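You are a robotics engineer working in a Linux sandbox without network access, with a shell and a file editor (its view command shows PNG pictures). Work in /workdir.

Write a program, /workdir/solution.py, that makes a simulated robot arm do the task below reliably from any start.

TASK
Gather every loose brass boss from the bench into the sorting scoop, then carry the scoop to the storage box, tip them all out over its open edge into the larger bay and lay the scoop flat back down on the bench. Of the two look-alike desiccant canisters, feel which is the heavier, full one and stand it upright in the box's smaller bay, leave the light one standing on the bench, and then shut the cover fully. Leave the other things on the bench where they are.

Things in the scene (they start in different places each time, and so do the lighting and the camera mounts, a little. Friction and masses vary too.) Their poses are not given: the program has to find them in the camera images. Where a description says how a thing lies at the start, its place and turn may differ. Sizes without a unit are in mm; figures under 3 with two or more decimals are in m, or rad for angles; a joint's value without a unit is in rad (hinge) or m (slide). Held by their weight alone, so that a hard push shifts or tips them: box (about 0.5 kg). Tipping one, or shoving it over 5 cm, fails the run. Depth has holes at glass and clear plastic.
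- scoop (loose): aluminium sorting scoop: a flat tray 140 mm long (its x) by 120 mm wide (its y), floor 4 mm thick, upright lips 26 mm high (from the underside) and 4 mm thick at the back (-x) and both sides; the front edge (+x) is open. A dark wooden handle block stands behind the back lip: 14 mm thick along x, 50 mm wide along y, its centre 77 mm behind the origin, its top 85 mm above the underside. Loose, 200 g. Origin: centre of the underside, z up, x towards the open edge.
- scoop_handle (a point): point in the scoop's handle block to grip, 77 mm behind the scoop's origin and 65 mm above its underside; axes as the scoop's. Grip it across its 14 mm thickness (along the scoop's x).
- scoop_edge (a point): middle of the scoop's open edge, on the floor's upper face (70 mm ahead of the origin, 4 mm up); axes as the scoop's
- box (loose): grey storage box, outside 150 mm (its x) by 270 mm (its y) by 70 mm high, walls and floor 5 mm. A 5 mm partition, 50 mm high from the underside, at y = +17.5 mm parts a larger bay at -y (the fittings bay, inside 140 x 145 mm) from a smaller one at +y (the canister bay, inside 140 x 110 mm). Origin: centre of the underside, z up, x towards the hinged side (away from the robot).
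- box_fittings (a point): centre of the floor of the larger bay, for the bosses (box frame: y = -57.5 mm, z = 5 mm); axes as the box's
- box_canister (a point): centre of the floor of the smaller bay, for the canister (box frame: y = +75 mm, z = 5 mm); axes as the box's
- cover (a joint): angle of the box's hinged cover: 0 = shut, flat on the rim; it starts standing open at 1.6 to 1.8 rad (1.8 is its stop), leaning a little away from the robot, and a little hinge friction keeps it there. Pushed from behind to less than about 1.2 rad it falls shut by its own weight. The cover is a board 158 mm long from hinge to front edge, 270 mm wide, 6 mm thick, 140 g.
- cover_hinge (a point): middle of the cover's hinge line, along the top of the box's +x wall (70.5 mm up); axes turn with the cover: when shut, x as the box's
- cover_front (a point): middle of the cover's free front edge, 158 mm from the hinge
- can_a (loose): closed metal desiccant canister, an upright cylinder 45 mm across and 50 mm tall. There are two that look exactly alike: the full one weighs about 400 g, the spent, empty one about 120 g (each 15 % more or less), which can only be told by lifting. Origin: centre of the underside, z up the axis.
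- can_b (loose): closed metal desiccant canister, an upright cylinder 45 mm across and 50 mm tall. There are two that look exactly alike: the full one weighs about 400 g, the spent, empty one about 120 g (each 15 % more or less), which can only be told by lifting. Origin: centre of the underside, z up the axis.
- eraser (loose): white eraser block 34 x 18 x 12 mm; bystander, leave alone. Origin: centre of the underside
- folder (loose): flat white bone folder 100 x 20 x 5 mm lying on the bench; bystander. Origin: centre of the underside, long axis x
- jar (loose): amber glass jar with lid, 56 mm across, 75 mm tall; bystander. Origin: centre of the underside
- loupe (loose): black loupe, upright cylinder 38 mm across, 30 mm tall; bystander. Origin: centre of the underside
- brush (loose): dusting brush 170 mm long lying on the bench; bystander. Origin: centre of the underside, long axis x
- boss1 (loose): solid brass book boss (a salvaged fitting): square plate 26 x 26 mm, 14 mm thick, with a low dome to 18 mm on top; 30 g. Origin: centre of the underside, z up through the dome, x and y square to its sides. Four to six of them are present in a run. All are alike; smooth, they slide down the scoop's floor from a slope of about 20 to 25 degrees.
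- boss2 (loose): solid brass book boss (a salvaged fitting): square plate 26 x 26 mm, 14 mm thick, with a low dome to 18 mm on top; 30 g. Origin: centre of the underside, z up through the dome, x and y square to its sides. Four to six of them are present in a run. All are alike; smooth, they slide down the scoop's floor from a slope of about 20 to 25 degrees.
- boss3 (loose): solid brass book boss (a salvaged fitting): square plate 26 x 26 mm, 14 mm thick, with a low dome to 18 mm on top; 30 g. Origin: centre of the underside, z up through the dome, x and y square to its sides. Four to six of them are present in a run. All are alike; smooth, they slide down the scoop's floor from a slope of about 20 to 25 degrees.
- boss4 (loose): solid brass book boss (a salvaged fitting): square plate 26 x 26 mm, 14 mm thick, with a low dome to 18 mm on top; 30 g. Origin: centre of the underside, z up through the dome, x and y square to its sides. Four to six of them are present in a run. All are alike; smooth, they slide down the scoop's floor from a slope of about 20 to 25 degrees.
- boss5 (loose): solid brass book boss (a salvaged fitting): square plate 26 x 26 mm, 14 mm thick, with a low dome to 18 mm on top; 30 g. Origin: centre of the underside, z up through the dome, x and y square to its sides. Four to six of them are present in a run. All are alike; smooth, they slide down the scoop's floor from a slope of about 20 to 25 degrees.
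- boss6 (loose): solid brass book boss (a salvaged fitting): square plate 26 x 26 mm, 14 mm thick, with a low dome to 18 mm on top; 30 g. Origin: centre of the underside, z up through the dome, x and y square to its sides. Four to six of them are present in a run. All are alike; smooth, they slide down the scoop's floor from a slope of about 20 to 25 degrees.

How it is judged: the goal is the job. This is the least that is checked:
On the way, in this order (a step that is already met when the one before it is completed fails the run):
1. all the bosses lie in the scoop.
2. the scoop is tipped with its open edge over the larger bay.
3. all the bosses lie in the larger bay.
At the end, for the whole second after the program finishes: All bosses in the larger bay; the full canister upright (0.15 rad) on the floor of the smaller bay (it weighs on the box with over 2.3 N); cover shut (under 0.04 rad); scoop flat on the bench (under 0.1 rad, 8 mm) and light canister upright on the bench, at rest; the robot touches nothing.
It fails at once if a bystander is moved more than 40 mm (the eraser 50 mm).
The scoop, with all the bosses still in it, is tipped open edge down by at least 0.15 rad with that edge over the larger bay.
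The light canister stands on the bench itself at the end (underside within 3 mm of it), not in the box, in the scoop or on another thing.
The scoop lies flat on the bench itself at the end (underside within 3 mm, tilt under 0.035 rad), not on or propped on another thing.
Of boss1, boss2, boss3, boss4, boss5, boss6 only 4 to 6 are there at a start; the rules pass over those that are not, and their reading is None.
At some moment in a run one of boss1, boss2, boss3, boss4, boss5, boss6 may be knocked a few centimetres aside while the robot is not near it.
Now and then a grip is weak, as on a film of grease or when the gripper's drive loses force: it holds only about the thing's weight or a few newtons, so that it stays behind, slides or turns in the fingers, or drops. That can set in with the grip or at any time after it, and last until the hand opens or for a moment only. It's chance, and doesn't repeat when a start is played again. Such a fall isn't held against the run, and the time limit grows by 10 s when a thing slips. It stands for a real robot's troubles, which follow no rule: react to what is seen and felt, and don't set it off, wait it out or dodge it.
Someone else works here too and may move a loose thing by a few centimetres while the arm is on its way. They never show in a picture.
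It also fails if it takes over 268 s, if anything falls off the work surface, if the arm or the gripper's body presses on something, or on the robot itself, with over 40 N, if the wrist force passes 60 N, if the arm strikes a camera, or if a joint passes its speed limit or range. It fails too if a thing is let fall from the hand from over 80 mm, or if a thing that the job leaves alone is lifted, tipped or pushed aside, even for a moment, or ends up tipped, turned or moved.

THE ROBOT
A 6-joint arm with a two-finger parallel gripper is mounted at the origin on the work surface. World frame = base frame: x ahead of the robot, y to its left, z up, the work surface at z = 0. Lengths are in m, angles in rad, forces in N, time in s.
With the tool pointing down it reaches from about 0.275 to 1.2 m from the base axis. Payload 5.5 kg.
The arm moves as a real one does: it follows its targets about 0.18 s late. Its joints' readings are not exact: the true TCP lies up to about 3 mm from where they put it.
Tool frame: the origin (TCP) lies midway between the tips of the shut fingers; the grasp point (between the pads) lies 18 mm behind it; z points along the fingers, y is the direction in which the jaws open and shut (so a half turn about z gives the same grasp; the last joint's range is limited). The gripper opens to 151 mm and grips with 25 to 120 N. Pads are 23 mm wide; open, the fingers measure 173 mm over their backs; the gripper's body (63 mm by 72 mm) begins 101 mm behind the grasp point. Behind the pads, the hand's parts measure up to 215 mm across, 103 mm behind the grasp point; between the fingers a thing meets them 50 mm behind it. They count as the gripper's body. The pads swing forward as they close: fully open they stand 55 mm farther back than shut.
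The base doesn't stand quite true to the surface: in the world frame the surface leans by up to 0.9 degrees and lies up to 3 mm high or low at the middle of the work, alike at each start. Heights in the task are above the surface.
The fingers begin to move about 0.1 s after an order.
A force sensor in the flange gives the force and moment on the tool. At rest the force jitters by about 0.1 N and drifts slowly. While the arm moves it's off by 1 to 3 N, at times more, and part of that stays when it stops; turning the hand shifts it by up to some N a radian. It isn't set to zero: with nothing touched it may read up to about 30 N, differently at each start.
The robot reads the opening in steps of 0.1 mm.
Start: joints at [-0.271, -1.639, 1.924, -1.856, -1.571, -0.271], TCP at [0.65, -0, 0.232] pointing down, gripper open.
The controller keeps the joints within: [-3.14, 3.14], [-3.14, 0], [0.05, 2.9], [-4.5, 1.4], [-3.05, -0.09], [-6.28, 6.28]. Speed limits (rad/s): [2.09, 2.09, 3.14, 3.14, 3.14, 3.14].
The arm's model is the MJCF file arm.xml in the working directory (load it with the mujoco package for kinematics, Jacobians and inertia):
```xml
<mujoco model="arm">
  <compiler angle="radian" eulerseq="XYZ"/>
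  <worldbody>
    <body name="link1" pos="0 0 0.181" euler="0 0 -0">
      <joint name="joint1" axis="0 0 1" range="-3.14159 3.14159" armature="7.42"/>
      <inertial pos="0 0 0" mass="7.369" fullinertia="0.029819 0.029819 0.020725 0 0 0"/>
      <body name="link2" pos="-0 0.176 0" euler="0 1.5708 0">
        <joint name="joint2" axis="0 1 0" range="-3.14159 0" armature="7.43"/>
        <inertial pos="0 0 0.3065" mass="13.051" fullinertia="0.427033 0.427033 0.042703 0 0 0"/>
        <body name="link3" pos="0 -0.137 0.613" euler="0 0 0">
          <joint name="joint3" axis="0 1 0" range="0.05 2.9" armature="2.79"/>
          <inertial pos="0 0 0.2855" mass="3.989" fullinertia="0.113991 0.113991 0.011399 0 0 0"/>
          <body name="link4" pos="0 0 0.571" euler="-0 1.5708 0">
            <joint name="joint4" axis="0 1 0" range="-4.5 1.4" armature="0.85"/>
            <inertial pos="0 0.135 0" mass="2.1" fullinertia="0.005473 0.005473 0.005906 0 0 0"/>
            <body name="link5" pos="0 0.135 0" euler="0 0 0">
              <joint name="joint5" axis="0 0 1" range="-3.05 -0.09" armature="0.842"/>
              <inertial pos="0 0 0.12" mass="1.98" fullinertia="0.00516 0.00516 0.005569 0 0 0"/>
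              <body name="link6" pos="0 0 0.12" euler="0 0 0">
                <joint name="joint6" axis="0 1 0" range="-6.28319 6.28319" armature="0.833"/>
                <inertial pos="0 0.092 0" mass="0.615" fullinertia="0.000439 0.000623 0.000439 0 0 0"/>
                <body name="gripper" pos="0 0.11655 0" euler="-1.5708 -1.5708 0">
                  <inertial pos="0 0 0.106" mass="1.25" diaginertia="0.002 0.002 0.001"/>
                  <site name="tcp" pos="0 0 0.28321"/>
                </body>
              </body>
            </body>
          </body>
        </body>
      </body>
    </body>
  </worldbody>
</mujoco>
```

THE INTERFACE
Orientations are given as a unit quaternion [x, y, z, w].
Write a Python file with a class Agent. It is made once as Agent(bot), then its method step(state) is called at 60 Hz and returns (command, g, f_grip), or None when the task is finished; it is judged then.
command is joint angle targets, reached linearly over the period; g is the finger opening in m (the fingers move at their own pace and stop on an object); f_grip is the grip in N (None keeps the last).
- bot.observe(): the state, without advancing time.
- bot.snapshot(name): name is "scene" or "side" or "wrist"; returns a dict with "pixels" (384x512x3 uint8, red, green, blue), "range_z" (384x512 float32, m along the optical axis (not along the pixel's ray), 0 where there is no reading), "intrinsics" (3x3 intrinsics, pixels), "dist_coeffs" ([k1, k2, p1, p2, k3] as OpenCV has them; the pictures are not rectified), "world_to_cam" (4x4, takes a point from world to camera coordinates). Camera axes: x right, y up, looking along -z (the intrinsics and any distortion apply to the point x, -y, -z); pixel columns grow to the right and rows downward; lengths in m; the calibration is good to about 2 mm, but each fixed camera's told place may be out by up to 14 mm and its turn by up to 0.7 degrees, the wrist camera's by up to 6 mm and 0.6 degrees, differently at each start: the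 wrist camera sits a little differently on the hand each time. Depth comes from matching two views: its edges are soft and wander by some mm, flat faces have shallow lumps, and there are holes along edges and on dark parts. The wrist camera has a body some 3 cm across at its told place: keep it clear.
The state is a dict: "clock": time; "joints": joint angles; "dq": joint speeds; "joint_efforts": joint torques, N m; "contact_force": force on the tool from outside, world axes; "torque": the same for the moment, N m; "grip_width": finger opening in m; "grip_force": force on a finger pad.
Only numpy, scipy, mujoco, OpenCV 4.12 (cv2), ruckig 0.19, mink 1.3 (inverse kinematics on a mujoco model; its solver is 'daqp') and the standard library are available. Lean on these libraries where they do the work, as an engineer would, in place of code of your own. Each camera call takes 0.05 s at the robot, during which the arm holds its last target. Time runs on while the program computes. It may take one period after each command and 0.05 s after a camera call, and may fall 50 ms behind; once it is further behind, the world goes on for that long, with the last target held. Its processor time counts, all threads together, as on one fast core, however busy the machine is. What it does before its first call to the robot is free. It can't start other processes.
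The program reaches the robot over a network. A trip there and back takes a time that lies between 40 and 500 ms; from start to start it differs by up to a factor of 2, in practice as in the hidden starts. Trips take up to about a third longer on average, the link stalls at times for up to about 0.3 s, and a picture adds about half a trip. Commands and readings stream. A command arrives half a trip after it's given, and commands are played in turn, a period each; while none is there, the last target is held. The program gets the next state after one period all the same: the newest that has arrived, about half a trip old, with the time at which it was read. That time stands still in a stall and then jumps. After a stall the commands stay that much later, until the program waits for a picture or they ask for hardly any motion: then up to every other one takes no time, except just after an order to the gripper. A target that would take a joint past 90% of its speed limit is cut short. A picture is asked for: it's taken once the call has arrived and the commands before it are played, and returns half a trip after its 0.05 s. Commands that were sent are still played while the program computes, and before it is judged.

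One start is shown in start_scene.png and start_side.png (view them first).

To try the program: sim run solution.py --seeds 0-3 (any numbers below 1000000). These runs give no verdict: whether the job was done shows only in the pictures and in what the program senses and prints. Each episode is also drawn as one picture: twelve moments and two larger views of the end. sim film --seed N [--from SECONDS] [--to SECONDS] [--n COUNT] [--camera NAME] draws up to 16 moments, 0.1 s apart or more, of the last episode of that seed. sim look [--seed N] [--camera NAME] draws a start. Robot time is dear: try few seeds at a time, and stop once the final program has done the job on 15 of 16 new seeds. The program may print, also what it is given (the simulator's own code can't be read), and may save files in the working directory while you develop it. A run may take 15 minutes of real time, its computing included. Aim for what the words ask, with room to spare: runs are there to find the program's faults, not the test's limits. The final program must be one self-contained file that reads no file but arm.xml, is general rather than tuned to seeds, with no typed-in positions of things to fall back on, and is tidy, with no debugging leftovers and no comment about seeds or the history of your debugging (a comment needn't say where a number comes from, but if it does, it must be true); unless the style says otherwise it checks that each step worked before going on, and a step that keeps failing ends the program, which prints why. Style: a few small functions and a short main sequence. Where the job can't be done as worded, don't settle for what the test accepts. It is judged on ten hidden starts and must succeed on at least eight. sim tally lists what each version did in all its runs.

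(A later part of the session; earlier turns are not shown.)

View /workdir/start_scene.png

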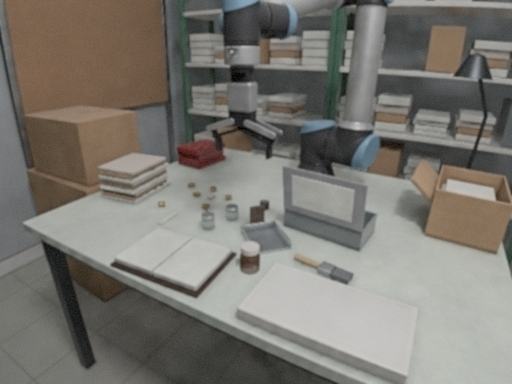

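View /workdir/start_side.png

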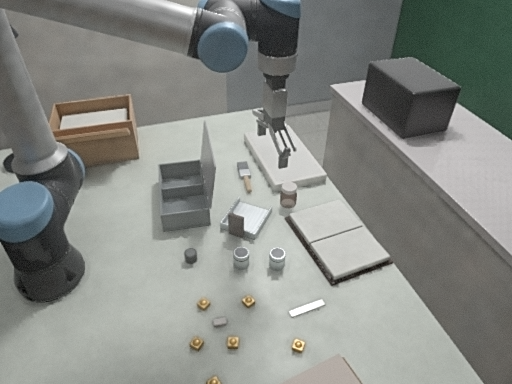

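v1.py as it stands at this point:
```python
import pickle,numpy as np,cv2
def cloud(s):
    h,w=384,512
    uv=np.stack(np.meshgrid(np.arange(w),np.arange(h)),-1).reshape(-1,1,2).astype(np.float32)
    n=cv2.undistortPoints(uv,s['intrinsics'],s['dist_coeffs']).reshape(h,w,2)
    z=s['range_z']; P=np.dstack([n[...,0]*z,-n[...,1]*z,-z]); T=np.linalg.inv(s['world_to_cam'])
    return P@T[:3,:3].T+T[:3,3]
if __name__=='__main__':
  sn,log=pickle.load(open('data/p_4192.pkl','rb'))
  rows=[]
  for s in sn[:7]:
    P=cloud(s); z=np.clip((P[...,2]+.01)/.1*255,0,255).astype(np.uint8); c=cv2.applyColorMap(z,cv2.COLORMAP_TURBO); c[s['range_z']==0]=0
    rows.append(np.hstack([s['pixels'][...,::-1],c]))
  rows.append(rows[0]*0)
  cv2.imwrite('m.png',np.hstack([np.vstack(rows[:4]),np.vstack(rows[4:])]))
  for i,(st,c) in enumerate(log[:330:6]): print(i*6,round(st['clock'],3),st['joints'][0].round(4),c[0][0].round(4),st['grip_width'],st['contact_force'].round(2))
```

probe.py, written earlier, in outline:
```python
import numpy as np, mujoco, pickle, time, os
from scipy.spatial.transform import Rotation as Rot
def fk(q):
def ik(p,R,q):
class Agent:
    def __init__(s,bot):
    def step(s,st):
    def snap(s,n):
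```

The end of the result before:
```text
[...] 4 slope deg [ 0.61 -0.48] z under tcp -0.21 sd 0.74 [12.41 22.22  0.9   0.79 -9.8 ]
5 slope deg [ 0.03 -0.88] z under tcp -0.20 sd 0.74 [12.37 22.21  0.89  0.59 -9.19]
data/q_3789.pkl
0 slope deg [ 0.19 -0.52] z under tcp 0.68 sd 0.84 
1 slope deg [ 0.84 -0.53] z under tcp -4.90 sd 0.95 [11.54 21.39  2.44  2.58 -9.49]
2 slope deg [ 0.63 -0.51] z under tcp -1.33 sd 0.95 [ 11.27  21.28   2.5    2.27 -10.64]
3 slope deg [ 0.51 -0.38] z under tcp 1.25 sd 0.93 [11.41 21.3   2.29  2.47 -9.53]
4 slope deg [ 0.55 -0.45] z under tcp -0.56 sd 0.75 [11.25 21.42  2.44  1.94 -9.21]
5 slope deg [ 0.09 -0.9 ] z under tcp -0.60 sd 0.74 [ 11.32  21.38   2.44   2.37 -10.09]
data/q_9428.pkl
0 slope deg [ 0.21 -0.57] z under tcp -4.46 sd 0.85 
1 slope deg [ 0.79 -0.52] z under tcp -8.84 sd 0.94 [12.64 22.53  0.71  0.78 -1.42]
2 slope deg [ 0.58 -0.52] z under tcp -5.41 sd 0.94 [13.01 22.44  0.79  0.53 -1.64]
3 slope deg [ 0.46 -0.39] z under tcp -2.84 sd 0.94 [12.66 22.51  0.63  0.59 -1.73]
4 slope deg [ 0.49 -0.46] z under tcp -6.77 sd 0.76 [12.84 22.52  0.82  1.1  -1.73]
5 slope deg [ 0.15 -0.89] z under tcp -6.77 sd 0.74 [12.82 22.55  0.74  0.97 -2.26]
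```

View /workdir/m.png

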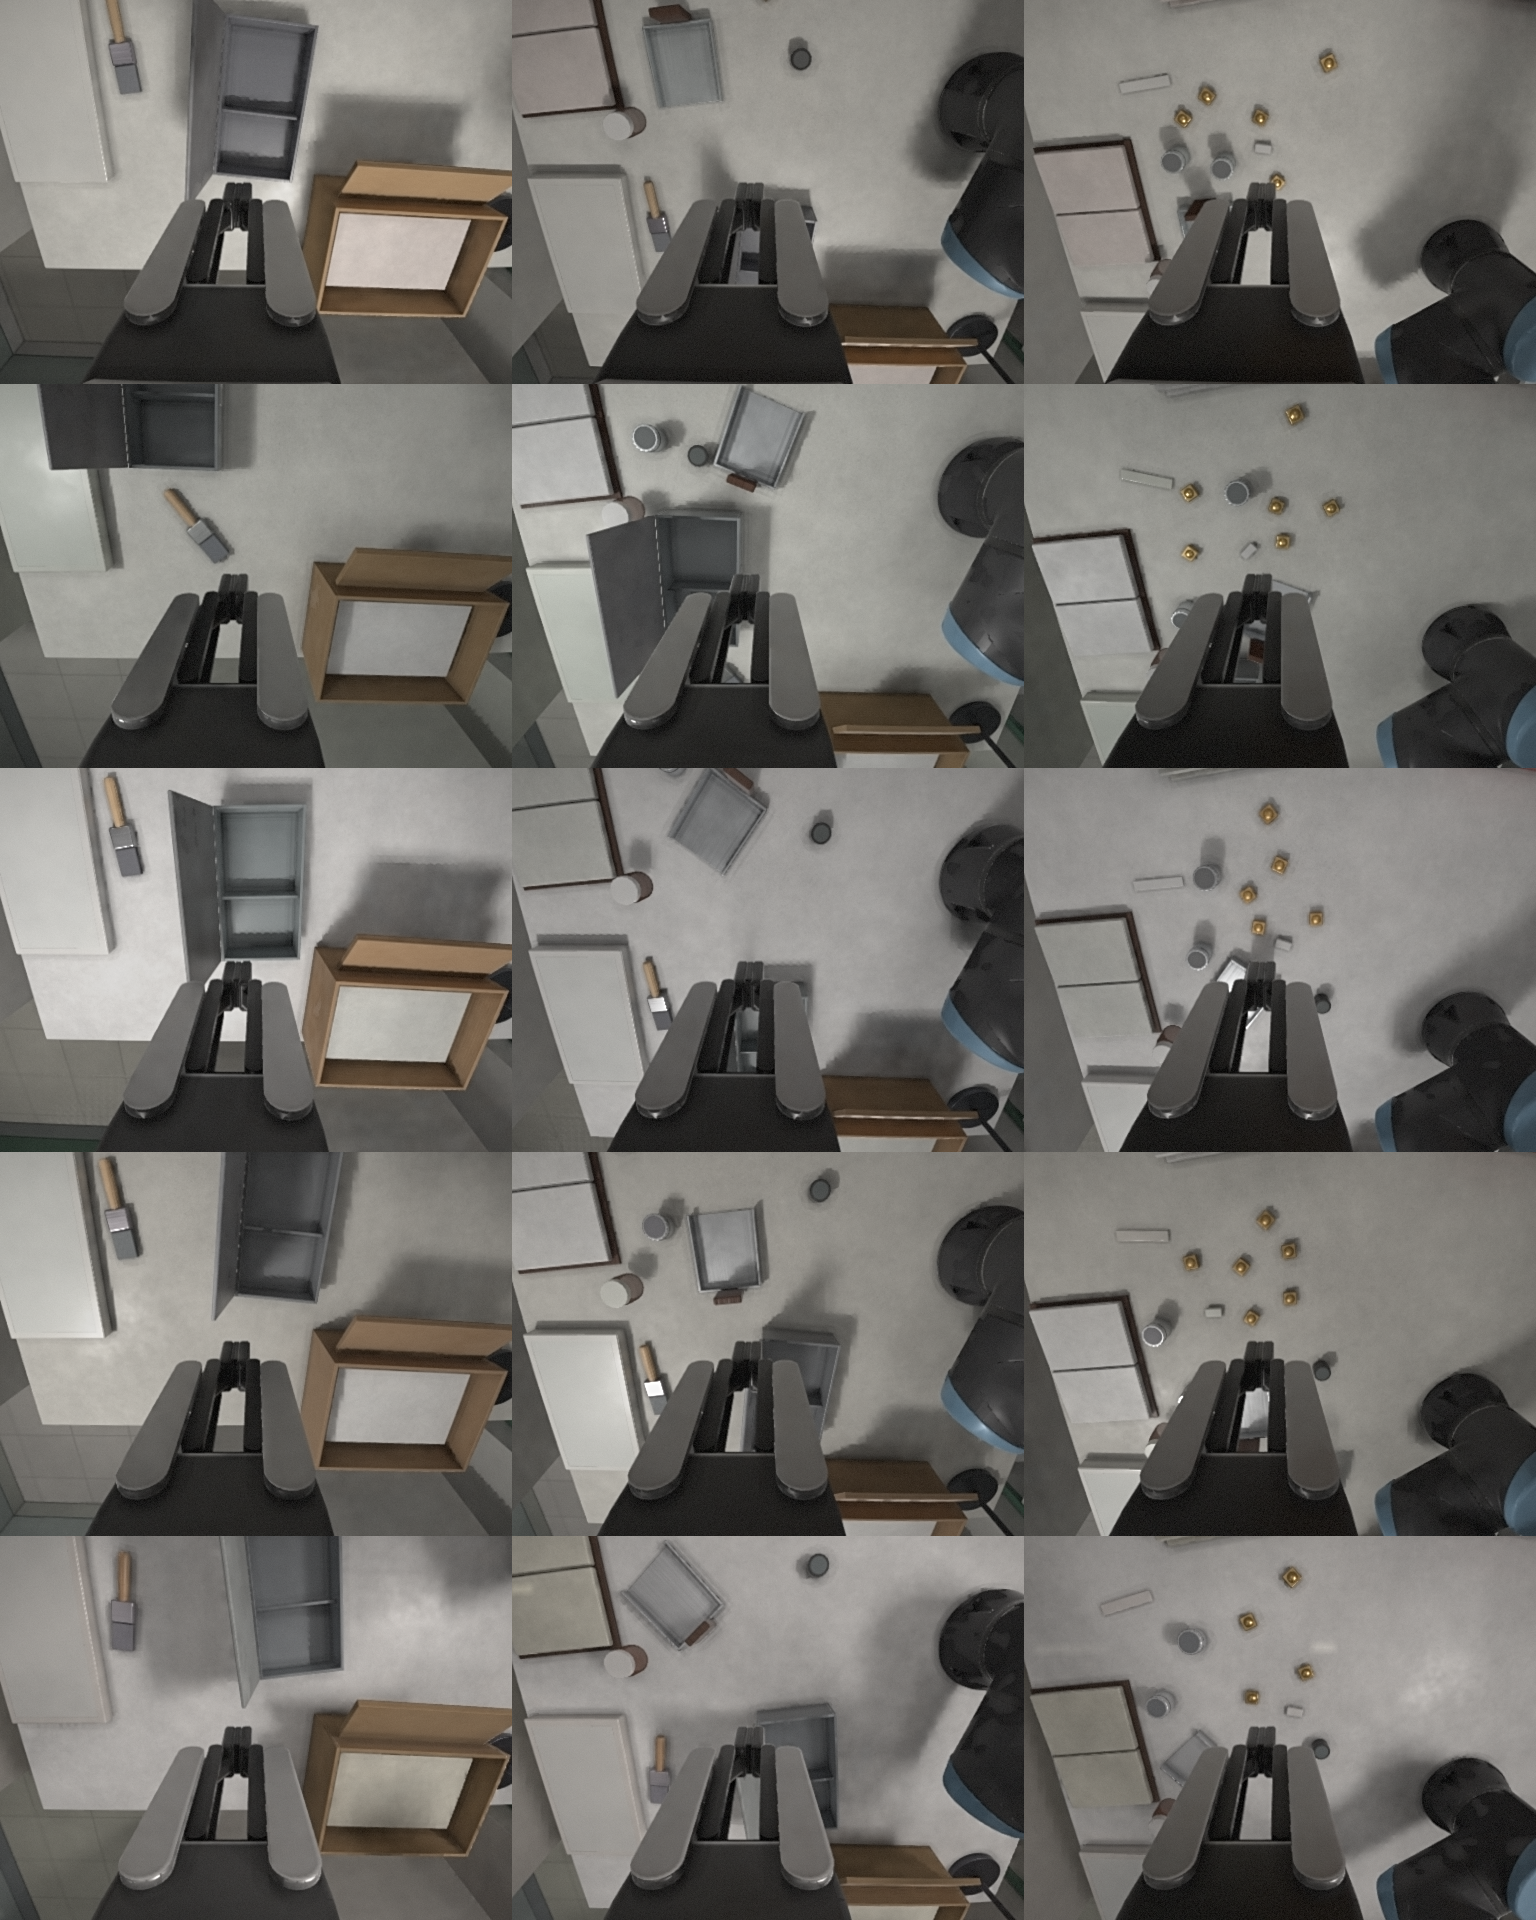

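```bash
cd /workdir; cat > v4.py <<'E'
from v1 import *
from probe import fk
import glob
np.set_printoptions(precision=2,suppress=True,linewidth=200)
err=[-2.2,2.5,0,4,3.6,-2.55]
for f,e in zip(sorted(glob.glob('data/q_*')),err):
    sn,log,_=pickle.load(open(f,'rb')); o=[]
    for i,s in enumerate(sn[1:]):
        P=cloud(s)[s['range_z']>0]; p,R=fk(s['st']['joints']); L=(P-p)@R
        link=L[(L[:,2]>-.13)&(L[:,2]<-.08)&(abs(L[:,1])<.05)&(abs(L[:,0])<.04)]; x=np.percentile(link[:,0],75)
        face=L[(abs(L[:,0]-x)<.0015)&(abs(L[:,1])<.05)&(L[:,2]<0)]
        tip=L[(L[:,2]>-.1)&(L[:,2]<.02)&(abs(L[:,1])<.02)&(abs(L[:,0]-x+.0098)<.0015)]
        z=np.sort(tip[:,2])
        o.append(np.r_[np.percentile(face[:,2],[1,5,50,99]),z[-20],z[-60],z[-150],np.median(face[:,0])-e/1e3,face[:,1].mean()-e/1e3]*1e3+e)
    print(np.mean(o,0),np.std(o,0))
    s=sn[3]; P=cloud(s); hsv=cv2.cvtColor(s['pixels'],cv2.COLOR_RGB2HSV)
    m=(P[...,2]>.008)&(P[...,2]<.025)&(hsv[...,1]>50)&(P[...,0]>.3)&(P[...,0]<.68)&(P[...,1]>-.48)&(P[...,1]<-.13); print('  boss',np.percentile(hsv[m],[3,20,50,80,97],axis=0).T.ravel())
    s=sn[1]; P=cloud(s); hsv=cv2.cvtColor(s['pixels'],cv2.COLOR_RGB2HSV)
    m=(P[...,2]>-.002)&(P[...,2]<.025)&(hsv[...,1]>50)&(P[...,0]>.4)&(P[...,0]<.7)&(P[...,1]>.1)&(P[...,1]<.5); print('  brush',np.percentile(hsv[m],[3,20,50,80,97],axis=0).T.ravel())
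E
python v4.py
```

```text
[-163.4  -153.06 -130.52  -65.61   -7.18  -11.82  -20.17   25.45    1.7 ] [10.05  0.05  0.09  0.09  0.46  0.45  0.53  0.03  0.12]
  boss [ 18.    18.    19.    19.    20.    67.    88.   109.   139.   160.32  81.68 100.   116.   135.   195.96]
  brush [ 15.    16.    16.    17.    17.    55.    67.6   78.    82.    85.   102.92 122.   140.   149.   155.  ]
[-154.14 -152.33 -130.11  -65.5    -6.58  -10.88  -18.36   21.48   -0.86] [0.05 0.03 0.11 0.18 0.63 0.6  0.48 0.02 0.09]
  boss [ 19.    20.    20.    20.    21.    59.49  78.    98.   129.   151.51  74.49  94.   110.   136.   200.51]
  brush [ 16.  16.  17.  17.  18.  52.  64.  74.  80.  83.  68.  91. 135. 151. 156.]
[-154.52 -152.53 -129.8   -65.23   -6.27  -10.55  -17.66   17.02    1.22] [0.02 0.04 0.16 0.06 0.41 0.19 0.59 0.03 0.03]
  boss [ 17.    17.    18.    18.    18.    63.13  86.   105.   130.   146.   101.   113.   127.   144.   196.61]
  brush [ 15.    16.    16.    16.    17.    54.    66.    77.    82.    85.51  83.   128.6  166.   184.   190.51]
[-153.79 -151.98 -129.89  -65.62   -6.6   -10.43  -18.21   22.21    0.89] [0.02 0.05 0.16 0.23 0.47 0.46 0.72 0.03 0.09]
  boss [ 18.    18.    18.    18.    19.    59.72  81.8   99.   129.   149.    69.    91.   108.   125.   166.28]
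  brush [ 15.    16.    16.    16.    17.    54.    67.    79.    85.    89.83  54.    85.   139.   166.   173.83]
[-155.6  -153.79 -131.66  -66.52   -7.75  -11.8   -19.3    21.33    2.34] [0.07 0.07 0.18 0.27 0.13 0.33 0.55 0.04 0.1 ]
  boss [ 17.    18.    18.    19.    19.    59.    79.    99.5  135.   160.    82.    92.   109.   127.2  178.78]
  brush [ 13.  14.  14.  14.  15.  56.  68.  79.  88.  93.  79. 103. 117. 135. 153.]
[-153.3  -151.48 -129.17  -65.88   -5.31  -10.27  -18.04   22.47    0.87] [0.05 0.08 0.17 0.29 0.2  0.37 0.49 0.04 0.09]
  boss [ 16.    17.    17.    18.    18.    71.    83.   104.   123.   136.    91.98 100.   115.   136.   195.12]
  brush [ 13.    14.    15.    15.    15.    53.65  67.    74.    79.    82.   102.   115.   139.5  153.   162.  ]
```

```bash
cd /workdir; cat > solution.py <<'E'
"""Scoop the brass bosses into the storage box, add the full canister and shut the cover.

Everything is found with the wrist camera, and looked at again just before it is touched.
Steps are generators that yield one command a period. A step that finds it has not worked
raises Setback; the bench is then surveyed afresh and the step is tried again.
Poses are 4x4 matrices. The hand frame is the tool frame turned so that z points up the fingers.
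"""
from collections import deque
from itertools import product
from types import SimpleNamespace

import cv2
import mink
import mujoco
import numpy as np
import ruckig
from scipy.optimize import least_squares
from scipy.spatial.transform import Rotation

inv = np.linalg.inv
norm = np.linalg.norm

DT = 1 / 60
TOOL_TO_HAND = np.diag([1.0, -1.0, -1.0, 1.0])
HOVER = 0.12  # fingertip height at which a load clears all but the open cover
HIGH = 0.36  # fingertip height for the survey
GAP = 0.003  # things are let go this far above their support, as contact is very stiff
BUMP = 20.0  # change of wrist force that stops a move
GENTLE, FIRM = 25.0, 70.0  # grip forces
TRIES = 5

BOSS_SIDE, BOSS_HEIGHT, BOSS_OPENING = 0.026, 0.018, 0.046
CAN_WIDTH, CAN_HEIGHT, CAN_OPENING = 0.045, 0.050, 0.069
CAN_WEIGHT_STEP = 1.2  # the full canister outweighs the empty one by at least 2 N
HANDLE_OPENING = 0.040
POUR_TILT = 0.7

# Shapes are unions of blocks (x0, x1, y0, y1, z0, z1), each in its own frame.
SCOOP = np.array([(-70, 70, -60, 60, 0, 4), (-70, -66, -60, 60, 0, 26), (-70, 70, -60, -56, 0, 26),
                  (-70, 70, 56, 60, 0, 26), (-84, -70, -25, 25, 0, 85)]) / 1000
BOX = np.array([(-75, 75, -135, 135, 0, 5), (-75, 75, 15, 20, 0, 50), (-75, -70, -135, 135, 0, 70),
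                (70, 75, -135, 135, 0, 70), (-75, 75, -135, -130, 0, 70), (-75, 75, 130, 135, 0, 70)]) / 1000
SCOOP_TRAY = np.array([(-68, 72, -58, 58, -10, 50)]) / 1000
LARGE_BAY = np.array([(-72, 72, -132, 17, -10, 65)]) / 1000
SMALL_BAY = np.array([(-72, 72, 18, 132, -10, 65)]) / 1000

# Columns of a point cloud after x, y, z: height above the bench, and colour saturation if yellowish.
HEIGHT, BRASS = 3, 4


class Setback(Exception):
    """A step has not worked; the message says why."""


def require(condition, complaint):
    if not condition:
        raise Setback(complaint)


# ---------------------------------------------------------------- geometry

def pose(x=0.0, y=0.0, z=0.0, yaw=0.0, pitch=0.0, roll=0.0):
    matrix = np.eye(4)
    matrix[:3, :3] = Rotation.from_euler("ZYX", [yaw, pitch, roll]).as_matrix()
    matrix[:3, 3] = x, y, z
    return matrix


def coordinates(frame):
    return np.r_[frame[:3, 3], Rotation.from_matrix(frame[:3, :3]).as_euler("ZYX")]


def yaw_of(frame):
    return np.arctan2(frame[1, 0], frame[0, 0])


def wrap(angle):
    return (angle + np.pi) % (2 * np.pi) - np.pi


def at_height(frame, z):
    """The level frame at height z, straight above or below the given one."""
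    return pose(*frame[:2, 3], z, yaw_of(frame))


def local(frame, points):
    return (points[..., :3] - frame[:3, 3]) @ frame[:3, :3]


def distance(shape, points):
    """Signed distance of points from a shape."""
    beyond = np.maximum(shape[:, 0::2] - points[..., None, :], points[..., None, :] - shape[:, 1::2])
    return (norm(np.maximum(beyond, 0), axis=-1) + np.minimum(beyond.max(-1), 0)).min(-1)


def within(shape, frame, points, margin=0.0):
    return distance(shape, local(frame, points)) < margin


def hand_shape(opening):
    """Space swept by pads, knuckles, links, body and camera as the hand comes straight down."""
    half = opening / 2
    return np.array([(-0.012, 0.012, half, half + 0.011, 0, 1), (-0.012, 0.012, -half - 0.011, -half, 0, 1),
                     (-0.013, 0.013, -half - 0.021, half + 0.021, 0.045, 1),
                     (-0.022, 0.022, -half - 0.034, half + 0.034, 0.058, 1),
                     (-0.045, 0.045, -0.045, 0.045, 0.115, 1), (0.07, 0.12, -0.04, 0.015, 0.2, 1)])


def clearance(shape, frame, obstacles):
    """Room around a shape, disregarding a few stray depth readings."""
    return np.sort(np.r_[distance(shape, local(frame, obstacles)), np.ones(3)])[2]


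# ---------------------------------------------------------------- perception

def thin(points, cell):
    """Keep one point per cubic cell."""
    keys = np.floor(points[:, :3] / cell).astype(np.int64) @ [1, 1 << 16, 1 << 32]
    return points[np.unique(keys, return_index=True)[1]]


def around(points, centre, radius):
    return points[norm(points[:, :2] - centre[:2], axis=1) < radius]


def between(points, low, high):
    return points[(points[:, HEIGHT] > low) & (points[:, HEIGHT] < high)]


def bench_plane(points):
    """Coefficients (a, b, c) of the bench, z = a x + b y + c."""
    low = points[::11][np.abs(points[::11, 2]) < 0.018]
    rows = np.c_[low[:, :2], np.ones(len(low))]
    plane = np.array([0, 0, np.median(low[:, 2])])
    for band in (0.008, 0.005, 0.003, 0.002, 0.002, 0.002):
        near = np.abs(rows @ plane - low[:, 2]) < band
        plane = np.linalg.lstsq(rows[near], low[near, 2], rcond=None)[0]
    return plane


def on_bench(view, x, y, yaw):
    """Pose of a thing that stands on the bench."""
    a, b, c = view.plane
    return pose(x, y, a * x + b * y + c, 0, -a, b) @ pose(yaw=yaw)


def outline(points):
    """Smallest rectangle round some points, seen from above; yaw is along its short side."""
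    centre, size, angle = cv2.minAreaRect(points[:, :2].astype(np.float32) * 1000)
    top = np.percentile(points[:, [2, HEIGHT]], 97, axis=0)
    return SimpleNamespace(points=points, place=np.r_[np.array(centre) / 1000, top[0]], height=top[1],
                           size=np.sort(size) / 1000, yaw=np.radians(angle + 90 * (size[0] > size[1])))


def blobs(points, cell=0.003):
    """Outlines of the groups of points that hang together, seen from above."""
    if len(points) == 0:
        return []
    index = tuple(((points[:, :2] - points[:, :2].min(0)) / cell).astype(int).T)
    grid = np.zeros(np.max(index, axis=1) + 1, np.uint8)
    grid[index] = 1
    labels = cv2.connectedComponents(grid)[1][index]
    return [outline(points[labels == k]) for k in np.flatnonzero(np.bincount(labels) >= 25)]


def sized(blob, size, tolerance):
    return np.abs(blob.size - size).max() < tolerance


def find_bosses(points):
    """Brass lumps; one too large for a single boss is split into bosses that touch."""
    bosses = []
    for blob in blobs(between(points[points[:, BRASS] > 55], 0.008, 0.1)):
        if np.percentile(blob.points[:, BRASS], 85) < 105 or not 0.012 < blob.size[0] < blob.size[1] + 1e-6 < 0.16:
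            continue
        xy = blob.points[:, :2].astype(np.float32)
        for count in range(1, 7):
            labels = cv2.kmeans(xy, count, None, (cv2.TERM_CRITERIA_MAX_ITER, 20, 0), 3, cv2.KMEANS_PP_CENTERS)[1]
            parts = [outline(blob.points[labels.ravel() == k]) for k in range(count)]
            if max(part.size[1] for part in parts) < 0.040:
                bosses += parts
                break
    return bosses


def find_canisters(points):
    tops = blobs(between(points, CAN_HEIGHT - 0.005, CAN_HEIGHT + 0.012))
    return [top for top in tops if sized(top, CAN_WIDTH, 0.008)
            and len(between(around(top.points, top.place, 0.012), 0, 1)) > 30]


def fit(shape, view, starts, rigid=True):
    """Pose of a shape in a view, refined from the best of some starts; rigid keeps it level with them."""
    reach = norm(shape[0, 1:4:2]) + 0.07
    points = around(view.points, np.mean(starts, axis=0)[:3, 3], reach + np.ptp(starts, axis=0)[0, 3] / 2)
    points = thin(between(points[points[:, BRASS] < 55], 0.0025, 0.2), 0.004)
    walls = between(points, 0.012, 1)
    walls = walls[::len(walls) // 250 + 1]
    best = min(starts, key=lambda start: np.minimum(np.abs(distance(shape, local(start, walls))), 0.012).sum())

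    def shifted(move):
        return best @ (pose(move[0], move[1], 0, move[2]) if rigid else pose(*move))

    for band in (0.02, 0.006):
        near = points[within(shape, best, points, band)]
        require(len(near) > 200, "the scoop or the box is not where it was expected")
        near = near[::len(near) // 900 + 1]
        best = shifted(least_squares(lambda move: distance(shape, local(shifted(move), near)), np.zeros(3 if rigid else 6),
                                     loss="cauchy", f_scale=band / 4, x_scale="jac", max_nfev=15).x)
    return best


def refit(shape, view, old):
    """Pose of the scoop or box on the bench, allowing for its having been moved a few centimetres."""
    steps = np.linspace(-0.045, 0.045, 7)
    return fit(shape, view, [on_bench(view, old[0, 3] + dx, old[1, 3] + dy, yaw_of(old) + turn)
                             for dx, dy, turn in product(steps, steps, (-0.3, -0.15, 0, 0.15, 0.3))])


def find_box(view):
    rims = [rim for rim in blobs(between(view.points, 0.04, 0.076), 0.005) if sized(rim, (0.15, 0.27), 0.03)]
    require(rims, "the box is not to be seen")
    x, y, _ = rims[0].place
    return refit(BOX, view, pose(x, y, 0, wrap(2 * rims[0].yaw) / 2))


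def find_scoop(view):
    handles = [top for top in blobs(between(view.points, 0.079, 0.095), 0.004)
               if sized(top, (0.016, 0.05), 0.012) and top.height < 0.091]
    require(handles, "the scoop's handle is not to be seen")
    x, y, _ = handles[0].place
    return fit(SCOOP, view, [on_bench(view, x, y, handles[0].yaw + side + turn) @ pose(0.077)
                             for side, turn in product((0, np.pi), np.linspace(-0.3, 0.3, 7))])


def top_in_hand(view):
    """Height above the fingertips of the top of the thing between the pads."""
    x, y, z = view.near.T
    top = z[(np.abs(x) < 0.007) & (np.abs(y) < 0.005) & (z < 0.045)]
    require(len(top) > 20, "nothing is seen between the fingers")
    return np.percentile(top, 80)


def camera_error(view):
    """Apparent shift of the shut fingers' outer links, whose near faces end at a known spot of the hand."""
    x, y, z = view.near.T
    links = (z > 0.08) & (z < 0.13)
    face = np.abs(x - np.percentile(x[links], 75)) < 0.0015
    seen = [np.median(x[face]), np.percentile(y[face & links], [5, 95]).mean(), np.percentile(z[face], 1)]
    return np.array(seen) - (0.0215, 0, 0.0657)


# ---------------------------------------------------------------- the robot

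class Robot:
    """Straight-line moves, gripper, wrist camera and force sensor."""

    def __init__(self, bot):
        model = mujoco.MjModel.from_xml_path("arm.xml")
        self.bot = bot
        self.arm = mink.Configuration(model)
        self.task = mink.FrameTask("tcp", "site", position_cost=1.0, orientation_cost=1.0)
        self.state = bot.observe()
        self.trail = deque([self.state["joints"]], maxlen=10)
        self.arm.update(np.array(self.state["joints"]))
        self.opening, self.grip = 0.0, GENTLE
        shot = bot.snapshot("wrist")
        self.mount = inv(self.hand) @ inv(shot["world_to_cam"])
        self.shift = np.zeros(3)
        rows, columns = shot["range_z"].shape
        pixels = np.dstack(np.meshgrid(np.arange(columns), np.arange(rows))).astype(np.float32)
        rays = cv2.undistortPoints(pixels.reshape(-1, 1, 2), shot["intrinsics"], np.array(shot["dist_coeffs"]))
        self.rays = np.dstack([rays.reshape(rows, columns, 2), np.ones((rows, columns))]) * (1, -1, -1)

    @property
    def hand(self):
        """The commanded pose of the hand."""
        return self.arm.get_transform_frame_to_world("tcp", "site").as_matrix() @ TOOL_TO_HAND

    @property
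    def holding(self):
        return self.opening == 0 and self.state["grip_width"] > 0.008

    def tick(self, force_before=None):
        """Send one command. If the wrist force has jumped since force_before, back off instead."""
        if force_before is not None and norm(self.state["contact_force"] - force_before) > BUMP:
            self.arm.update(np.array(self.trail[0]))
            yield from self.settle()
            raise Setback("the hand bumped into something")
        self.trail.append(self.state["joints"])
        yield self.arm.q, self.opening, self.grip

    def settle(self, force_before=None):
        for _ in range(120):
            if np.abs(self.arm.q - self.state["joints"]).max() < 0.001:
                return
            yield from self.tick(force_before)

    def move(self, target, speed=0.5, turn=1.5, accel=1.5, about=np.eye(4), settle=True):
        """Take a frame fixed to the hand (about) along a straight line to the target pose."""
        start, goal = coordinates(self.hand @ about), coordinates(target)
        swing = wrap(goal[3] - start[3])
        if abs(self.arm.q[5] - swing) > 4.5:
            swing -= np.sign(swing) * 2 * np.pi
        goal[3] = start[3] + swing
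        request, path = ruckig.InputParameter(6), ruckig.Trajectory(6)
        request.current_position, request.target_position = start, np.where(np.abs(goal - start) < 1e-5, start, goal)
        request.max_velocity = [speed] * 3 + [turn] * 3
        request.max_acceleration = [accel] * 3 + [3 * accel] * 3
        request.max_jerk = [12] * 3 + [40] * 3
        request.synchronization = ruckig.Synchronization.Phase
        ruckig.Ruckig(6).calculate(request, path)
        force_before, to_tool = self.state["contact_force"], inv(about) @ TOOL_TO_HAND
        for time in np.arange(0, path.duration, DT):
            self.task.set_target(mink.SE3.from_matrix(pose(*path.at_time(min(time + DT, path.duration))[0]) @ to_tool))
            for _ in range(2):
                self.arm.integrate_inplace(mink.solve_ik(self.arm, [self.task], DT, "daqp", limits=[]), DT)
            yield from self.tick(force_before)
        if settle:
            yield from self.settle(force_before)

    def rise(self, z=HOVER, **limits):
        if self.hand[2, 3] < z - 0.002:
            yield from self.move(pose(z=z - self.hand[2, 3]) @ self.hand, settle=False, **limits)

    def lower(self, target):
        """Line up above the target, then go straight down to it."""
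        yield from self.move(pose(z=self.hand[2, 3] - target[2, 3]) @ target, settle=False)
        yield from self.move(target, speed=0.2, accel=0.8)

    def jaws(self, opening, grip=GENTLE):
        """Order an opening, and wait until the fingers have reached it or stopped on something."""
        self.opening, self.grip = opening, grip
        first = last = self.state["grip_width"]
        since = self.state["clock"]
        for _ in range(120):
            width, clock = self.state["grip_width"], self.state["clock"]
            if abs(width - last) > 0.0003:
                last, since = width, clock
            if abs(width - opening) < 0.002 or (abs(width - first) > 0.002 and clock - since > 0.15):
                return
            yield from self.tick()

    def release(self):
        yield from self.jaws(self.state["grip_width"] + 0.009)

    def wait(self, seconds):
        """Hold still; returns the mean wrist force over the second half of the time."""
        forces = []
        for _ in range(round(seconds / DT)):
            yield from self.tick()
            forces.append(self.state["contact_force"])
        return np.mean(forces[len(forces) // 2:], axis=0)

    def look(self):
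        """A view: the bench plane, the points that rise from it, and the points near the fingers in the hand frame."""
        shot = self.bot.snapshot("wrist")
        hand = inv(shot["world_to_cam"]) @ inv(self.mount)
        depth = shot["range_z"]
        near = (self.rays * depth[..., None]) @ self.mount[:3, :3].T + (self.mount[:3, 3] - self.shift)
        fingers = (np.abs(near[..., 0]) < 0.045) & (np.abs(near[..., 1]) < 0.12) & (near[..., 2] > -0.012)
        free = (depth > 0) & (cv2.dilate(fingers.astype(np.uint8), np.ones((7, 7))) == 0)
        world = near[free] @ hand[:3, :3].T + hand[:3, 3]
        plane = bench_plane(world)
        hue, saturation, _ = cv2.cvtColor(shot["pixels"], cv2.COLOR_RGB2HSV)[free].T
        points = np.c_[world, world[:, 2] - world[:, :2] @ plane[:2] - plane[2], saturation * ((hue > 12) & (hue < 30))]
        return SimpleNamespace(plane=plane, points=between(points, 0.0025, 0.26), hand=hand, near=near[fingers])


# ---------------------------------------------------------------- finding and fetching things

def survey(robot, scene):
    """Sweep the camera over the bench from left to right and note where everything is."""
    yield from robot.rise(HIGH)
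    robot.opening = 0.0
    views = []
    for y in (0.40, 0.08, -0.24):
        yield from robot.move(pose(0.47, y, HIGH, -np.pi / 2), speed=0.6)
        yield from robot.jaws(0.0)
        views.append(robot.look())
        if len(views) == 1:
            robot.shift += camera_error(views.pop())
            views.append(robot.look())
    whole = SimpleNamespace(plane=views[1].plane, points=around(np.vstack([view.points for view in views]), (0.5, 0), 0.65))
    scene.points = whole.points
    scene.tall = thin(between(whole.points, 0.1, 1), 0.008)
    scene.box = find_box(whole)
    scene.scoop = find_scoop(whole)
    if scene.scoop_home is None:
        scene.scoop_home = scene.scoop


def porch(scene):
    """The spot off the large bay's end from which the box is entered without meeting the cover."""
    return scene.box @ pose(-0.02, -0.25)


def travel(robot, scene, target, **limits):
    """Go to a pose at or above hover height, round the open cover."""
    yield from robot.rise()
    here = robot.hand
    if here[2, 3] > target[2, 3] + 0.1:
        yield from robot.move(at_height(target, here[2, 3] - 0.08), settle=False)
    elif (local(scene.box, here[:3, 3])[1] > -0.15) != (local(scene.box, target[:3, 3])[1] > -0.15):
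        outward = local(scene.box, here[:3, 3])[1] > -0.15
        yield from robot.move(pose(*porch(scene)[:2, 3], HOVER, yaw_of(here if outward else target)), settle=False, **limits)
    yield from robot.move(target, **limits)


def best_grasp(robot, scene, grasps, opening, points):
    """Of some hand poses, the one with enough room that needs least turning; also returns its room."""
    centre, yaw = grasps[0][:3, 3], yaw_of(robot.hand)
    obstacles = np.vstack([thin(between(around(points, centre, 0.1), 0.005, 1), 0.003), around(scene.tall, centre, 0.2)])
    rooms = [clearance(hand_shape(opening), grasp, obstacles) for grasp in grasps]
    best = np.argmax([min(room, 0.007) - 0.0005 * abs(wrap(yaw_of(grasp) - yaw)) for room, grasp in zip(rooms, grasps)])
    return grasps[best], rooms[best]


def fetch(robot, scene, find, place, grasps_of, opening, grip):
    """Look closely at the thing near a place until it is seen whole under the hand, then grip it."""
    points = scene.points
    for attempt in range(4):
        found = find(around(points, place, 0.11))
        require(found, "a thing is no longer where it was seen")
        thing = min(found, key=lambda other: norm(other.place[:2] - place[:2]))
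        grasp, room = best_grasp(robot, scene, grasps_of(thing), opening, points)
        if attempt and norm(thing.place[:2] - place[:2]) < 0.012:
            require(room > 0.001, "there is no room for the fingers")
            yield from robot.lower(grasp)
            unloaded = yield from robot.wait(0.4 if grip == FIRM else DT)
            yield from robot.jaws(0.0, grip)
            return thing, unloaded
        place = thing.place
        yield from robot.rise()
        robot.opening = opening
        yield from travel(robot, scene, at_height(grasp, HOVER) @ pose(-0.025))
        yield from robot.jaws(opening)
        points = robot.look().points
    raise Setback("a thing keeps moving")


def recover(robot, scene):
    """After a setback, put what is still in the hand back where it was taken from."""
    if robot.holding:
        robot.grip = GENTLE
        try:
            yield from scene.put_back()
        except Setback as setback:
            print(f"putting back: {setback}")
    if robot.holding:
        yield from robot.release()


# ---------------------------------------------------------------- bosses

def boss_grasps(boss):
    x, y, top = boss.place
    tip = max(top - boss.height + 0.004, top - 0.013)
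    return [pose(x, y, tip, boss.yaw + quarter * np.pi / 2) for quarter in range(4)]


def free_slot(scene, view, yaw):
    """Rearmost spot on the scoop's floor with room for a boss and the fingers at its sides."""
    footprint = np.array([(-0.014, 0.014, -0.024, 0.024, 0, 1)])
    brass = view.points[(view.points[:, BRASS] > 55) & (view.points[:, HEIGHT] > 0.012)]
    brass = thin(brass[within(SCOOP_TRAY, scene.scoop, brass)], 0.003)
    slots = [scene.scoop @ pose(x, y, 0.004, yaw) for x in np.arange(-0.042, 0.05, 0.003) for y in (-0.023, 0.023)]
    rooms = np.array([clearance(footprint, slot, brass) for slot in slots])
    require(rooms.max() > 0.002, "there is no room in the scoop")
    return slots[np.argmax(np.minimum(rooms, 0.005))]


def put_boss_in_scoop(robot, scene):
    sides = [scene.scoop @ pose(z=0.01, yaw=yaw) for yaw in (0, np.pi)]
    side, _ = best_grasp(robot, scene, sides, 0.08, scene.tall)
    yield from travel(robot, scene, at_height(side, HOVER) @ pose(-0.06))
    require(robot.holding, "a boss slipped from the fingers")
    view = robot.look()
    scene.scoop = refit(SCOOP, view, scene.scoop)
    slot = free_slot(scene, view, np.pi * (side is sides[1]))
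    hang = max(BOSS_HEIGHT - top_in_hand(view), 0.0)
    yield from robot.lower(slot @ pose(z=hang + GAP))
    require(robot.holding, "a boss slipped from the fingers")
    yield from robot.release()


def sort_bosses(scene):
    """Bosses of the last survey that lie loose, and those in the scoop."""
    left = find_bosses(scene.points[~within(LARGE_BAY, scene.box, scene.points)])
    scooped = [boss for boss in left if within(SCOOP_TRAY, scene.scoop, boss.place)]
    return [boss for boss in left if not within(SCOOP_TRAY, scene.scoop, boss.place)], scooped


def gather_bosses(robot, scene):
    loose, _ = sort_bosses(scene)
    if not loose:
        return
    for boss in sorted(loose, key=lambda boss: -norm(boss.place - scene.scoop[:3, 3])):
        yield from fetch(robot, scene, lambda points: [b for b in find_bosses(points)
                                                       if not within(SCOOP_TRAY, scene.scoop, b.place)],
                         boss.place, boss_grasps, BOSS_OPENING, GENTLE + 5)
        taken = robot.hand
        scene.put_back = lambda: set_down(robot, scene, taken, BOSS_HEIGHT)
        require(robot.holding, "the fingers missed a boss")
        yield from put_boss_in_scoop(robot, scene)
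    yield from survey(robot, scene)
    require(not sort_bosses(scene)[0], "a boss still lies loose")


# ---------------------------------------------------------------- scoop

def scoop_in_hand(view, expected):
    """Pose of the held scoop in the hand frame."""
    starts = [view.hand @ pose(z=-slid) @ expected @ pose(-0.077, 0, 0.06, 0, sag, swing) @ pose(0.077, 0, -0.06)
              for slid, sag, swing in product((0, 0.012, 0.024, 0.036), (0, 0.15, 0.3), (-0.3, 0, 0.3))]
    return inv(view.hand) @ fit(SCOOP, view, starts, rigid=False)


def lift_scoop(robot, scene):
    """Grip the handle with the camera on the side that will face away from the cover."""
    handle = pose(-0.077, 0, 0.040, np.pi / 2)
    yield from robot.rise()
    robot.opening = HANDLE_OPENING
    yield from travel(robot, scene, at_height(scene.scoop @ handle, HOVER + 0.02) @ pose(-0.06))
    yield from robot.jaws(HANDLE_OPENING)
    view = robot.look()
    scene.scoop = refit(SCOOP, view, scene.scoop)
    others = view.points[~within(SCOOP, scene.scoop, view.points, 0.008)]
    grasp, room = best_grasp(robot, scene, [scene.scoop @ handle], HANDLE_OPENING, others)
    require(room > 0.001, "there is no room for the hand at the scoop's handle")
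    yield from robot.lower(grasp)
    yield from robot.jaws(0.0, FIRM)
    scene.held = inv(handle)
    scene.put_back = lambda: lay_scoop(robot, scene)
    yield from robot.move(pose(z=0.09) @ grasp, speed=0.25, accel=1.0)
    check_scoop(robot, scene)


def check_scoop(robot, scene):
    """Make sure the scoop sits in the fingers as it did; returns the view."""
    require(robot.holding, "the scoop slipped from the fingers")
    view = robot.look()
    before, scene.held = scene.held, scoop_in_hand(view, scene.held)
    change = coordinates(inv(before) @ scene.held)
    require(norm(change[:3]) < 0.012 and norm(change[3:]) < 0.12, "the scoop has shifted in the fingers")
    return view


def carry_scoop(robot, scene, spot, swing_first):
    """Take the level scoop to a pose above a spot, doing any large turn at the porch."""
    goal, now = at_height(spot, spot[2, 3] + 0.09), robot.hand @ scene.held
    if abs(wrap(yaw_of(goal) - yaw_of(now))) > 0.7:
        corner = pose(*now[:3, 3], yaw_of(goal)) if swing_first else pose(*goal[:3, 3], yaw_of(now))
        yield from robot.move(corner, speed=0.3, turn=1.2, accel=0.8, about=scene.held, settle=False)
    yield from robot.move(goal, speed=0.3, turn=1.2, accel=0.8, about=scene.held)


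def pour(robot, scene):
    """From the porch, tip the scoop about its open edge, which dips just below the rim as it tilts."""
    yield from carry_scoop(robot, scene, porch(scene) @ pose(yaw=np.pi / 2), swing_first=False)
    scene.box = refit(BOX, check_scoop(robot, scene), scene.box)
    edge, waiting = scene.held @ pose(0.07), robot.hand
    level = scene.box @ pose(0, -0.09, 0.088, np.pi / 2)
    yield from robot.move(level, speed=0.25, accel=0.8, about=edge, settle=False)
    try:
        yield from robot.move(level @ pose(z=-0.03, pitch=POUR_TILT), turn=0.35, about=edge)
        yield from robot.wait(0.4)
    finally:
        pass
    yield from robot.move(level, turn=0.9, about=edge, settle=False)
    yield from robot.move(waiting, speed=0.3, settle=False)


def lay_scoop(robot, scene):
    home = scene.scoop_home
    yield from carry_scoop(robot, scene, home, swing_first=True)
    require(robot.holding, "the scoop slipped from the fingers")
    view = robot.look()
    scene.held = scoop_in_hand(view, scene.held)
    yield from robot.lower(on_bench(view, *home[:2, 3], yaw_of(home)) @ pose(z=GAP) @ inv(scene.held))
    yield from robot.jaws(HANDLE_OPENING - 0.006)


def box_bosses(robot, scene):
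    yield from gather_bosses(robot, scene)
    if sort_bosses(scene)[1]:
        yield from lift_scoop(robot, scene)
        yield from pour(robot, scene)
        yield from lay_scoop(robot, scene)
        yield from survey(robot, scene)
    require(not any(sort_bosses(scene)), "a boss is not in the large bay")


# ---------------------------------------------------------------- canisters and cover

def can_grasps(can):
    x, y, top = can.place
    return [pose(x, y, top - 0.032, yaw) for yaw in np.arange(16) * np.pi / 8]


def set_down(robot, scene, spot, height, floor=0.0):
    """Stand the held thing, of a given height, at a spot on the bench or on a floor above it."""
    if norm(robot.hand[:2, 3] - spot[:2, 3]) > 0.005:
        yield from travel(robot, scene, at_height(spot, HOVER), speed=0.3)
    yield from robot.settle()
    require(robot.holding, "the load slipped from the fingers")
    view = robot.look()
    support = on_bench(view, *spot[:2, 3], yaw_of(spot))
    yield from robot.lower(support @ pose(z=floor + GAP + max(height - top_in_hand(view), 0.0)))
    yield from robot.release()


def lift_canister(robot, scene, place):
    """Lift the canister near a place just clear of the bench; returns its weight."""
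    _, unloaded = yield from fetch(robot, scene, find_canisters, place, can_grasps, CAN_OPENING, FIRM)
    taken = robot.hand
    scene.put_back = lambda: set_down(robot, scene, taken, CAN_HEIGHT)
    yield from robot.move(pose(z=0.015) @ taken, speed=0.05, accel=0.3)
    loaded = yield from robot.wait(0.6)
    require(robot.holding and top_in_hand(robot.look()) > 0.023, "the canister slid in the fingers")
    print(f"canister weighs {unloaded[2] - loaded[2]:.2f} N")
    return unloaded[2] - loaded[2]


def lift_full_canister(robot, scene):
    """Lift the canisters in turn until the one in the hand is clearly the heavier."""
    places = [can.place for can in find_canisters(scene.points)]
    require(len(places) == 2, "two upright canisters are not to be seen")
    for turn in (0, 1, 0):
        weight = yield from lift_canister(robot, scene, places[turn])
        if weight > scene.lightest + CAN_WEIGHT_STEP:
            return
        scene.lightest, places[turn] = min(scene.lightest, weight), robot.hand[:3, 3]
        yield from scene.put_back()
    raise Setback("the canisters feel alike")


def canister_stored(scene, points):
    return any(abs(can.height - CAN_HEIGHT - 0.005) < 0.004
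               for can in find_canisters(points[within(SMALL_BAY, scene.box, points, -0.004)]))


def box_canister(robot, scene):
    if canister_stored(scene, scene.points):
        return
    bay = pose(-0.005, 0.075, 0, np.pi)
    yield from lift_full_canister(robot, scene)
    yield from travel(robot, scene, at_height(scene.box @ bay, HOVER), speed=0.3)
    scene.box = refit(BOX, robot.look(), scene.box)
    yield from set_down(robot, scene, scene.box @ bay, CAN_HEIGHT, floor=0.005)
    yield from robot.rise(HOVER)
    yield from robot.move(at_height(scene.box @ bay @ pose(-0.0), HIGH - 0.07))
    require(canister_stored(scene, robot.look().points), "the canister does not stand in the small bay")


def shut_cover(robot, scene):
    """Push the cover from behind, just below its top edge, until it falls; then see that it lies flat."""
    yield from robot.rise(HIGH - 0.07)
    robot.opening = 0.0
    for x, z, speed in ((0.155, 0.29, 0.5), (0.155, 0.195, 0.3), (0.01, 0.195, 0.12), (0.03, 0.25, 0.3)):
        yield from robot.move(scene.box @ pose(x, 0, z, np.pi), speed=speed, settle=False)
    yield from robot.wait(1.0)
    points = robot.look().points
    front = points[within(np.array([(-0.068, -0.05, -0.12, 0.12, 0, 0.26)]), scene.box, points)]
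    require(len(front) > 100 and abs(np.median(front[:, HEIGHT]) - 0.0765) < 0.003, "the cover is not shut")


# ---------------------------------------------------------------- main sequence

def job(robot):
    scene = SimpleNamespace(scoop_home=None, lightest=np.inf)
    for step in (survey, box_bosses, box_canister, shut_cover):
        for attempt in range(TRIES):
            try:
                if attempt and step is not survey:
                    yield from survey(robot, scene)
                yield from step(robot, scene)
                break
            except Setback as setback:
                print(f"{robot.state['clock']:.1f} s, {step.__name__}: {setback}")
                yield from recover(robot, scene)
        else:
            print(f"giving up: {step.__name__} failed {TRIES} times")
            return
    print("job done")


class Agent:
    def __init__(self, bot):
        self.robot = Robot(bot)
        self.commands = job(self.robot)

    def step(self, state):
        self.robot.state = state
        return next(self.commands, None)
E
cat > offline.py <<'E'
import pickle,glob,time,sys,numpy as np
import solution as S
from types import SimpleNamespace as NS
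np.set_printoptions(precision=4,suppress=True,linewidth=200)
class Bot:
    def __init__(s,sn): s.sn=sn; s.i=0
    def observe(s): return s.sn[s.i]['st']
    def snapshot(s,n): return s.sn[s.i]
if __name__=='__main__':
  for f in sorted(glob.glob('data/q_*')):
    sn,log,_=pickle.load(open(f,'rb')); b=Bot(sn); r=S.Robot(b); b.i=1
    t=time.process_time(); r.shift+=S.camera_error(r.look()); print(f,r.shift,time.process_time()-t)
    vs=[]
    for b.i in (1,2,3): vs.append(r.look())
    w=NS(plane=vs[1].plane,points=S.around(np.vstack([v.points for v in vs]),(.5,0),.65))
    b.i=4; print(' z',r.look().plane@[.32,0,1],len(w.points))
    for fn in (S.find_box,S.find_scoop):
        t=time.process_time()
        try: print(' ',S.coordinates(fn(w)),time.process_time()-t)
        except S.Setback as e: print(e)
    for x in S.find_bosses(w.points): print('  boss',x.place,x.size,round(x.height,4),len(x.points))
    for x in S.find_canisters(w.points): print('  can',x.place,x.size,round(x.height,4))
E
python offline.py
```

```text
data/q_1556.pkl [ 0.004  -0.0021 -0.0024] 0.051947100999999885
 z -0.004009696034154648 114381
  [ 0.423   0.3511 -0.0076 -0.1144 -0.0078 -0.0117] 0.3700278290000001
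  [ 0.5855 -0.0668 -0.0013  1.6571  0.013  -0.0053] 0.04376587399999998
  boss [ 0.3427 -0.4191  0.0182] [0.0261 0.027 ] 0.0185 214
  boss [ 0.4334 -0.1891  0.0151] [0.019  0.0295] 0.0174 81
  boss [ 0.4705 -0.3202  0.017 ] [0.0242 0.0266] 0.0177 162
  boss [ 0.5708 -0.3621  0.0176] [0.027  0.0286] 0.0174 213
  boss [ 0.6202 -0.3194  0.0185] [0.025  0.0279] 0.0186 182
  can [ 0.545  -0.2284  0.0507] [0.0393 0.0428] 0.0521
  can [ 0.6383 -0.2419  0.0518] [0.0393 0.0424] 0.0527
data/q_2186.pkl [-0.      0.001   0.0026] 0.04026257600000016
 z -0.004377149414430354 124650
  [ 0.5603  0.1777 -0.004  -0.0512 -0.0064 -0.0058] 0.4056198339999999
  [ 0.4466 -0.0863 -0.0031 -1.9569 -0.0033  0.008 ] 0.04086224500000002
  boss [ 0.329  -0.3131  0.0161] [0.0272 0.0272] 0.0178 184
  boss [ 0.403  -0.4778  0.0172] [0.0256 0.0281] 0.018 235
  boss [ 0.4231 -0.2451  0.0159] [0.026  0.0264] 0.0176 159
  boss [ 0.4354 -0.3153  0.016 ] [0.0251 0.0271] 0.0173 173
  boss [ 0.6007 -0.3428  0.0173] [0.0262 0.0272] 0.0179 188
  boss [ 0.6117 -0.2215  0.0177] [0.0277 0.028 ] 0.0187 161
  can [ 0.5059 -0.3445  0.0512] [0.0401 0.0407] 0.0521
  can [ 0.6372 -0.0892  0.0508] [0.0414 0.0419] 0.0526
data/q_317.pkl [-0.0045 -0.0013 -0.0004] 0.04160861500000035
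 z -0.0038120231405254393 117603
  [ 0.4242  0.3687 -0.0076  0.0182 -0.0023 -0.0124] 0.3871526809999999
  [ 0.523  -0.0923 -0.0016  0.9362  0.0085 -0.0093] 0.03569007699999993
  boss [ 0.3587 -0.2634  0.0171] [0.026  0.0261] 0.0185 163
  boss [ 0.4328 -0.3678  0.0179] [0.0246 0.0261] 0.0183 178
  boss [ 0.4526 -0.456   0.0189] [0.0271 0.0276] 0.0183 240
  boss [ 0.475  -0.2452  0.0165] [0.0259 0.027 ] 0.018 153
  boss [ 0.4946 -0.3112  0.0172] [0.0259 0.0262] 0.0181 166
  can [ 0.5654 -0.3482  0.052 ] [0.0383 0.0431] 0.0526
  can [ 0.5948 -0.1912  0.0503] [0.0387 0.0419] 0.0523
data/q_3689.pkl [ 0.0007 -0.0009  0.004 ] 0.03478224499999971
 z -0.004178952799740824 117823
  [ 0.3821  0.2868 -0.0063 -0.096  -0.013  -0.008 ] 0.36366151800000024
  [ 0.5104 -0.0086 -0.002  -1.4819 -0.0103  0.0113] 0.055827149999999826
  boss [ 0.41   -0.2684  0.0166] [0.024  0.0267] 0.0179 160
  boss [ 0.4145 -0.3592  0.0179] [0.0261 0.0263] 0.0185 187
  boss [ 0.4576 -0.4143  0.0184] [0.0238 0.0249] 0.0182 181
  boss [ 0.4888 -0.2279  0.0177] [0.0255 0.0256] 0.0186 143
  boss [ 0.5052 -0.3298  0.0186] [0.0268 0.0277] 0.0185 187
  boss [ 0.5995 -0.3397  0.019 ] [0.0255 0.0267] 0.0179 184
  can [ 0.6244 -0.052   0.0518] [0.0391 0.0439] 0.052
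  can [ 0.6773 -0.2056  0.0533] [0.0385 0.0422] 0.0524
data/q_3789.pkl [-0.0002 -0.0025  0.0043] 0.034838484999999864
 z -0.0048604143138334015 116406
the box is not to be seen
  [ 0.602  -0.0747 -0.0028 -0.8255 -0.014   0.002 ] 0.16107265700000006
  boss [ 0.3818 -0.2876  0.0148] [0.026  0.0263] 0.0185 171
  boss [ 0.4117 -0.4592  0.0156] [0.0253 0.0266] 0.018 220
  boss [ 0.4919 -0.3843  0.0163] [0.026  0.0268] 0.0184 197
  boss [ 0.4895 -0.2391  0.0149] [0.0243 0.0245] 0.018 150
  can [ 0.5925 -0.3522  0.0506] [0.0414 0.0435] 0.052
  can [ 0.6679 -0.2289  0.051 ] [0.0411 0.0449] 0.0524
data/q_9428.pkl [ 0.001  -0.0007 -0.0019] 0.0627838229999993
 z -0.004876117792731704 115397
  [ 0.4437  0.3643 -0.0064  0.0253 -0.0099 -0.0092] 0.3862514390000005
  [ 0.5126  0.0375 -0.0027  1.9023  0.0118 -0.0067] 0.04003770399999951
  boss [ 0.3946 -0.3926  0.0166] [0.0261 0.0276] 0.0173 207
  boss [ 0.4334 -0.2768  0.0164] [0.0231 0.024 ] 0.0177 150
  boss [ 0.4502 -0.1406  0.0163] [0.0269 0.028 ] 0.0182 243
  boss [ 0.5233 -0.2925  0.0174] [0.0244 0.0259] 0.0177 153
  boss [ 0.5265 -0.2146  0.0167] [0.0247 0.0266] 0.0175 134
  boss [ 0.6538 -0.1883  0.0182] [0.0251 0.0297] 0.0183 166
  can [ 0.5571 -0.3499  0.0523] [0.0376 0.0417] 0.052
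  can [ 0.5688 -0.1157  0.0509] [0.0401 0.0401] 0.0517
```

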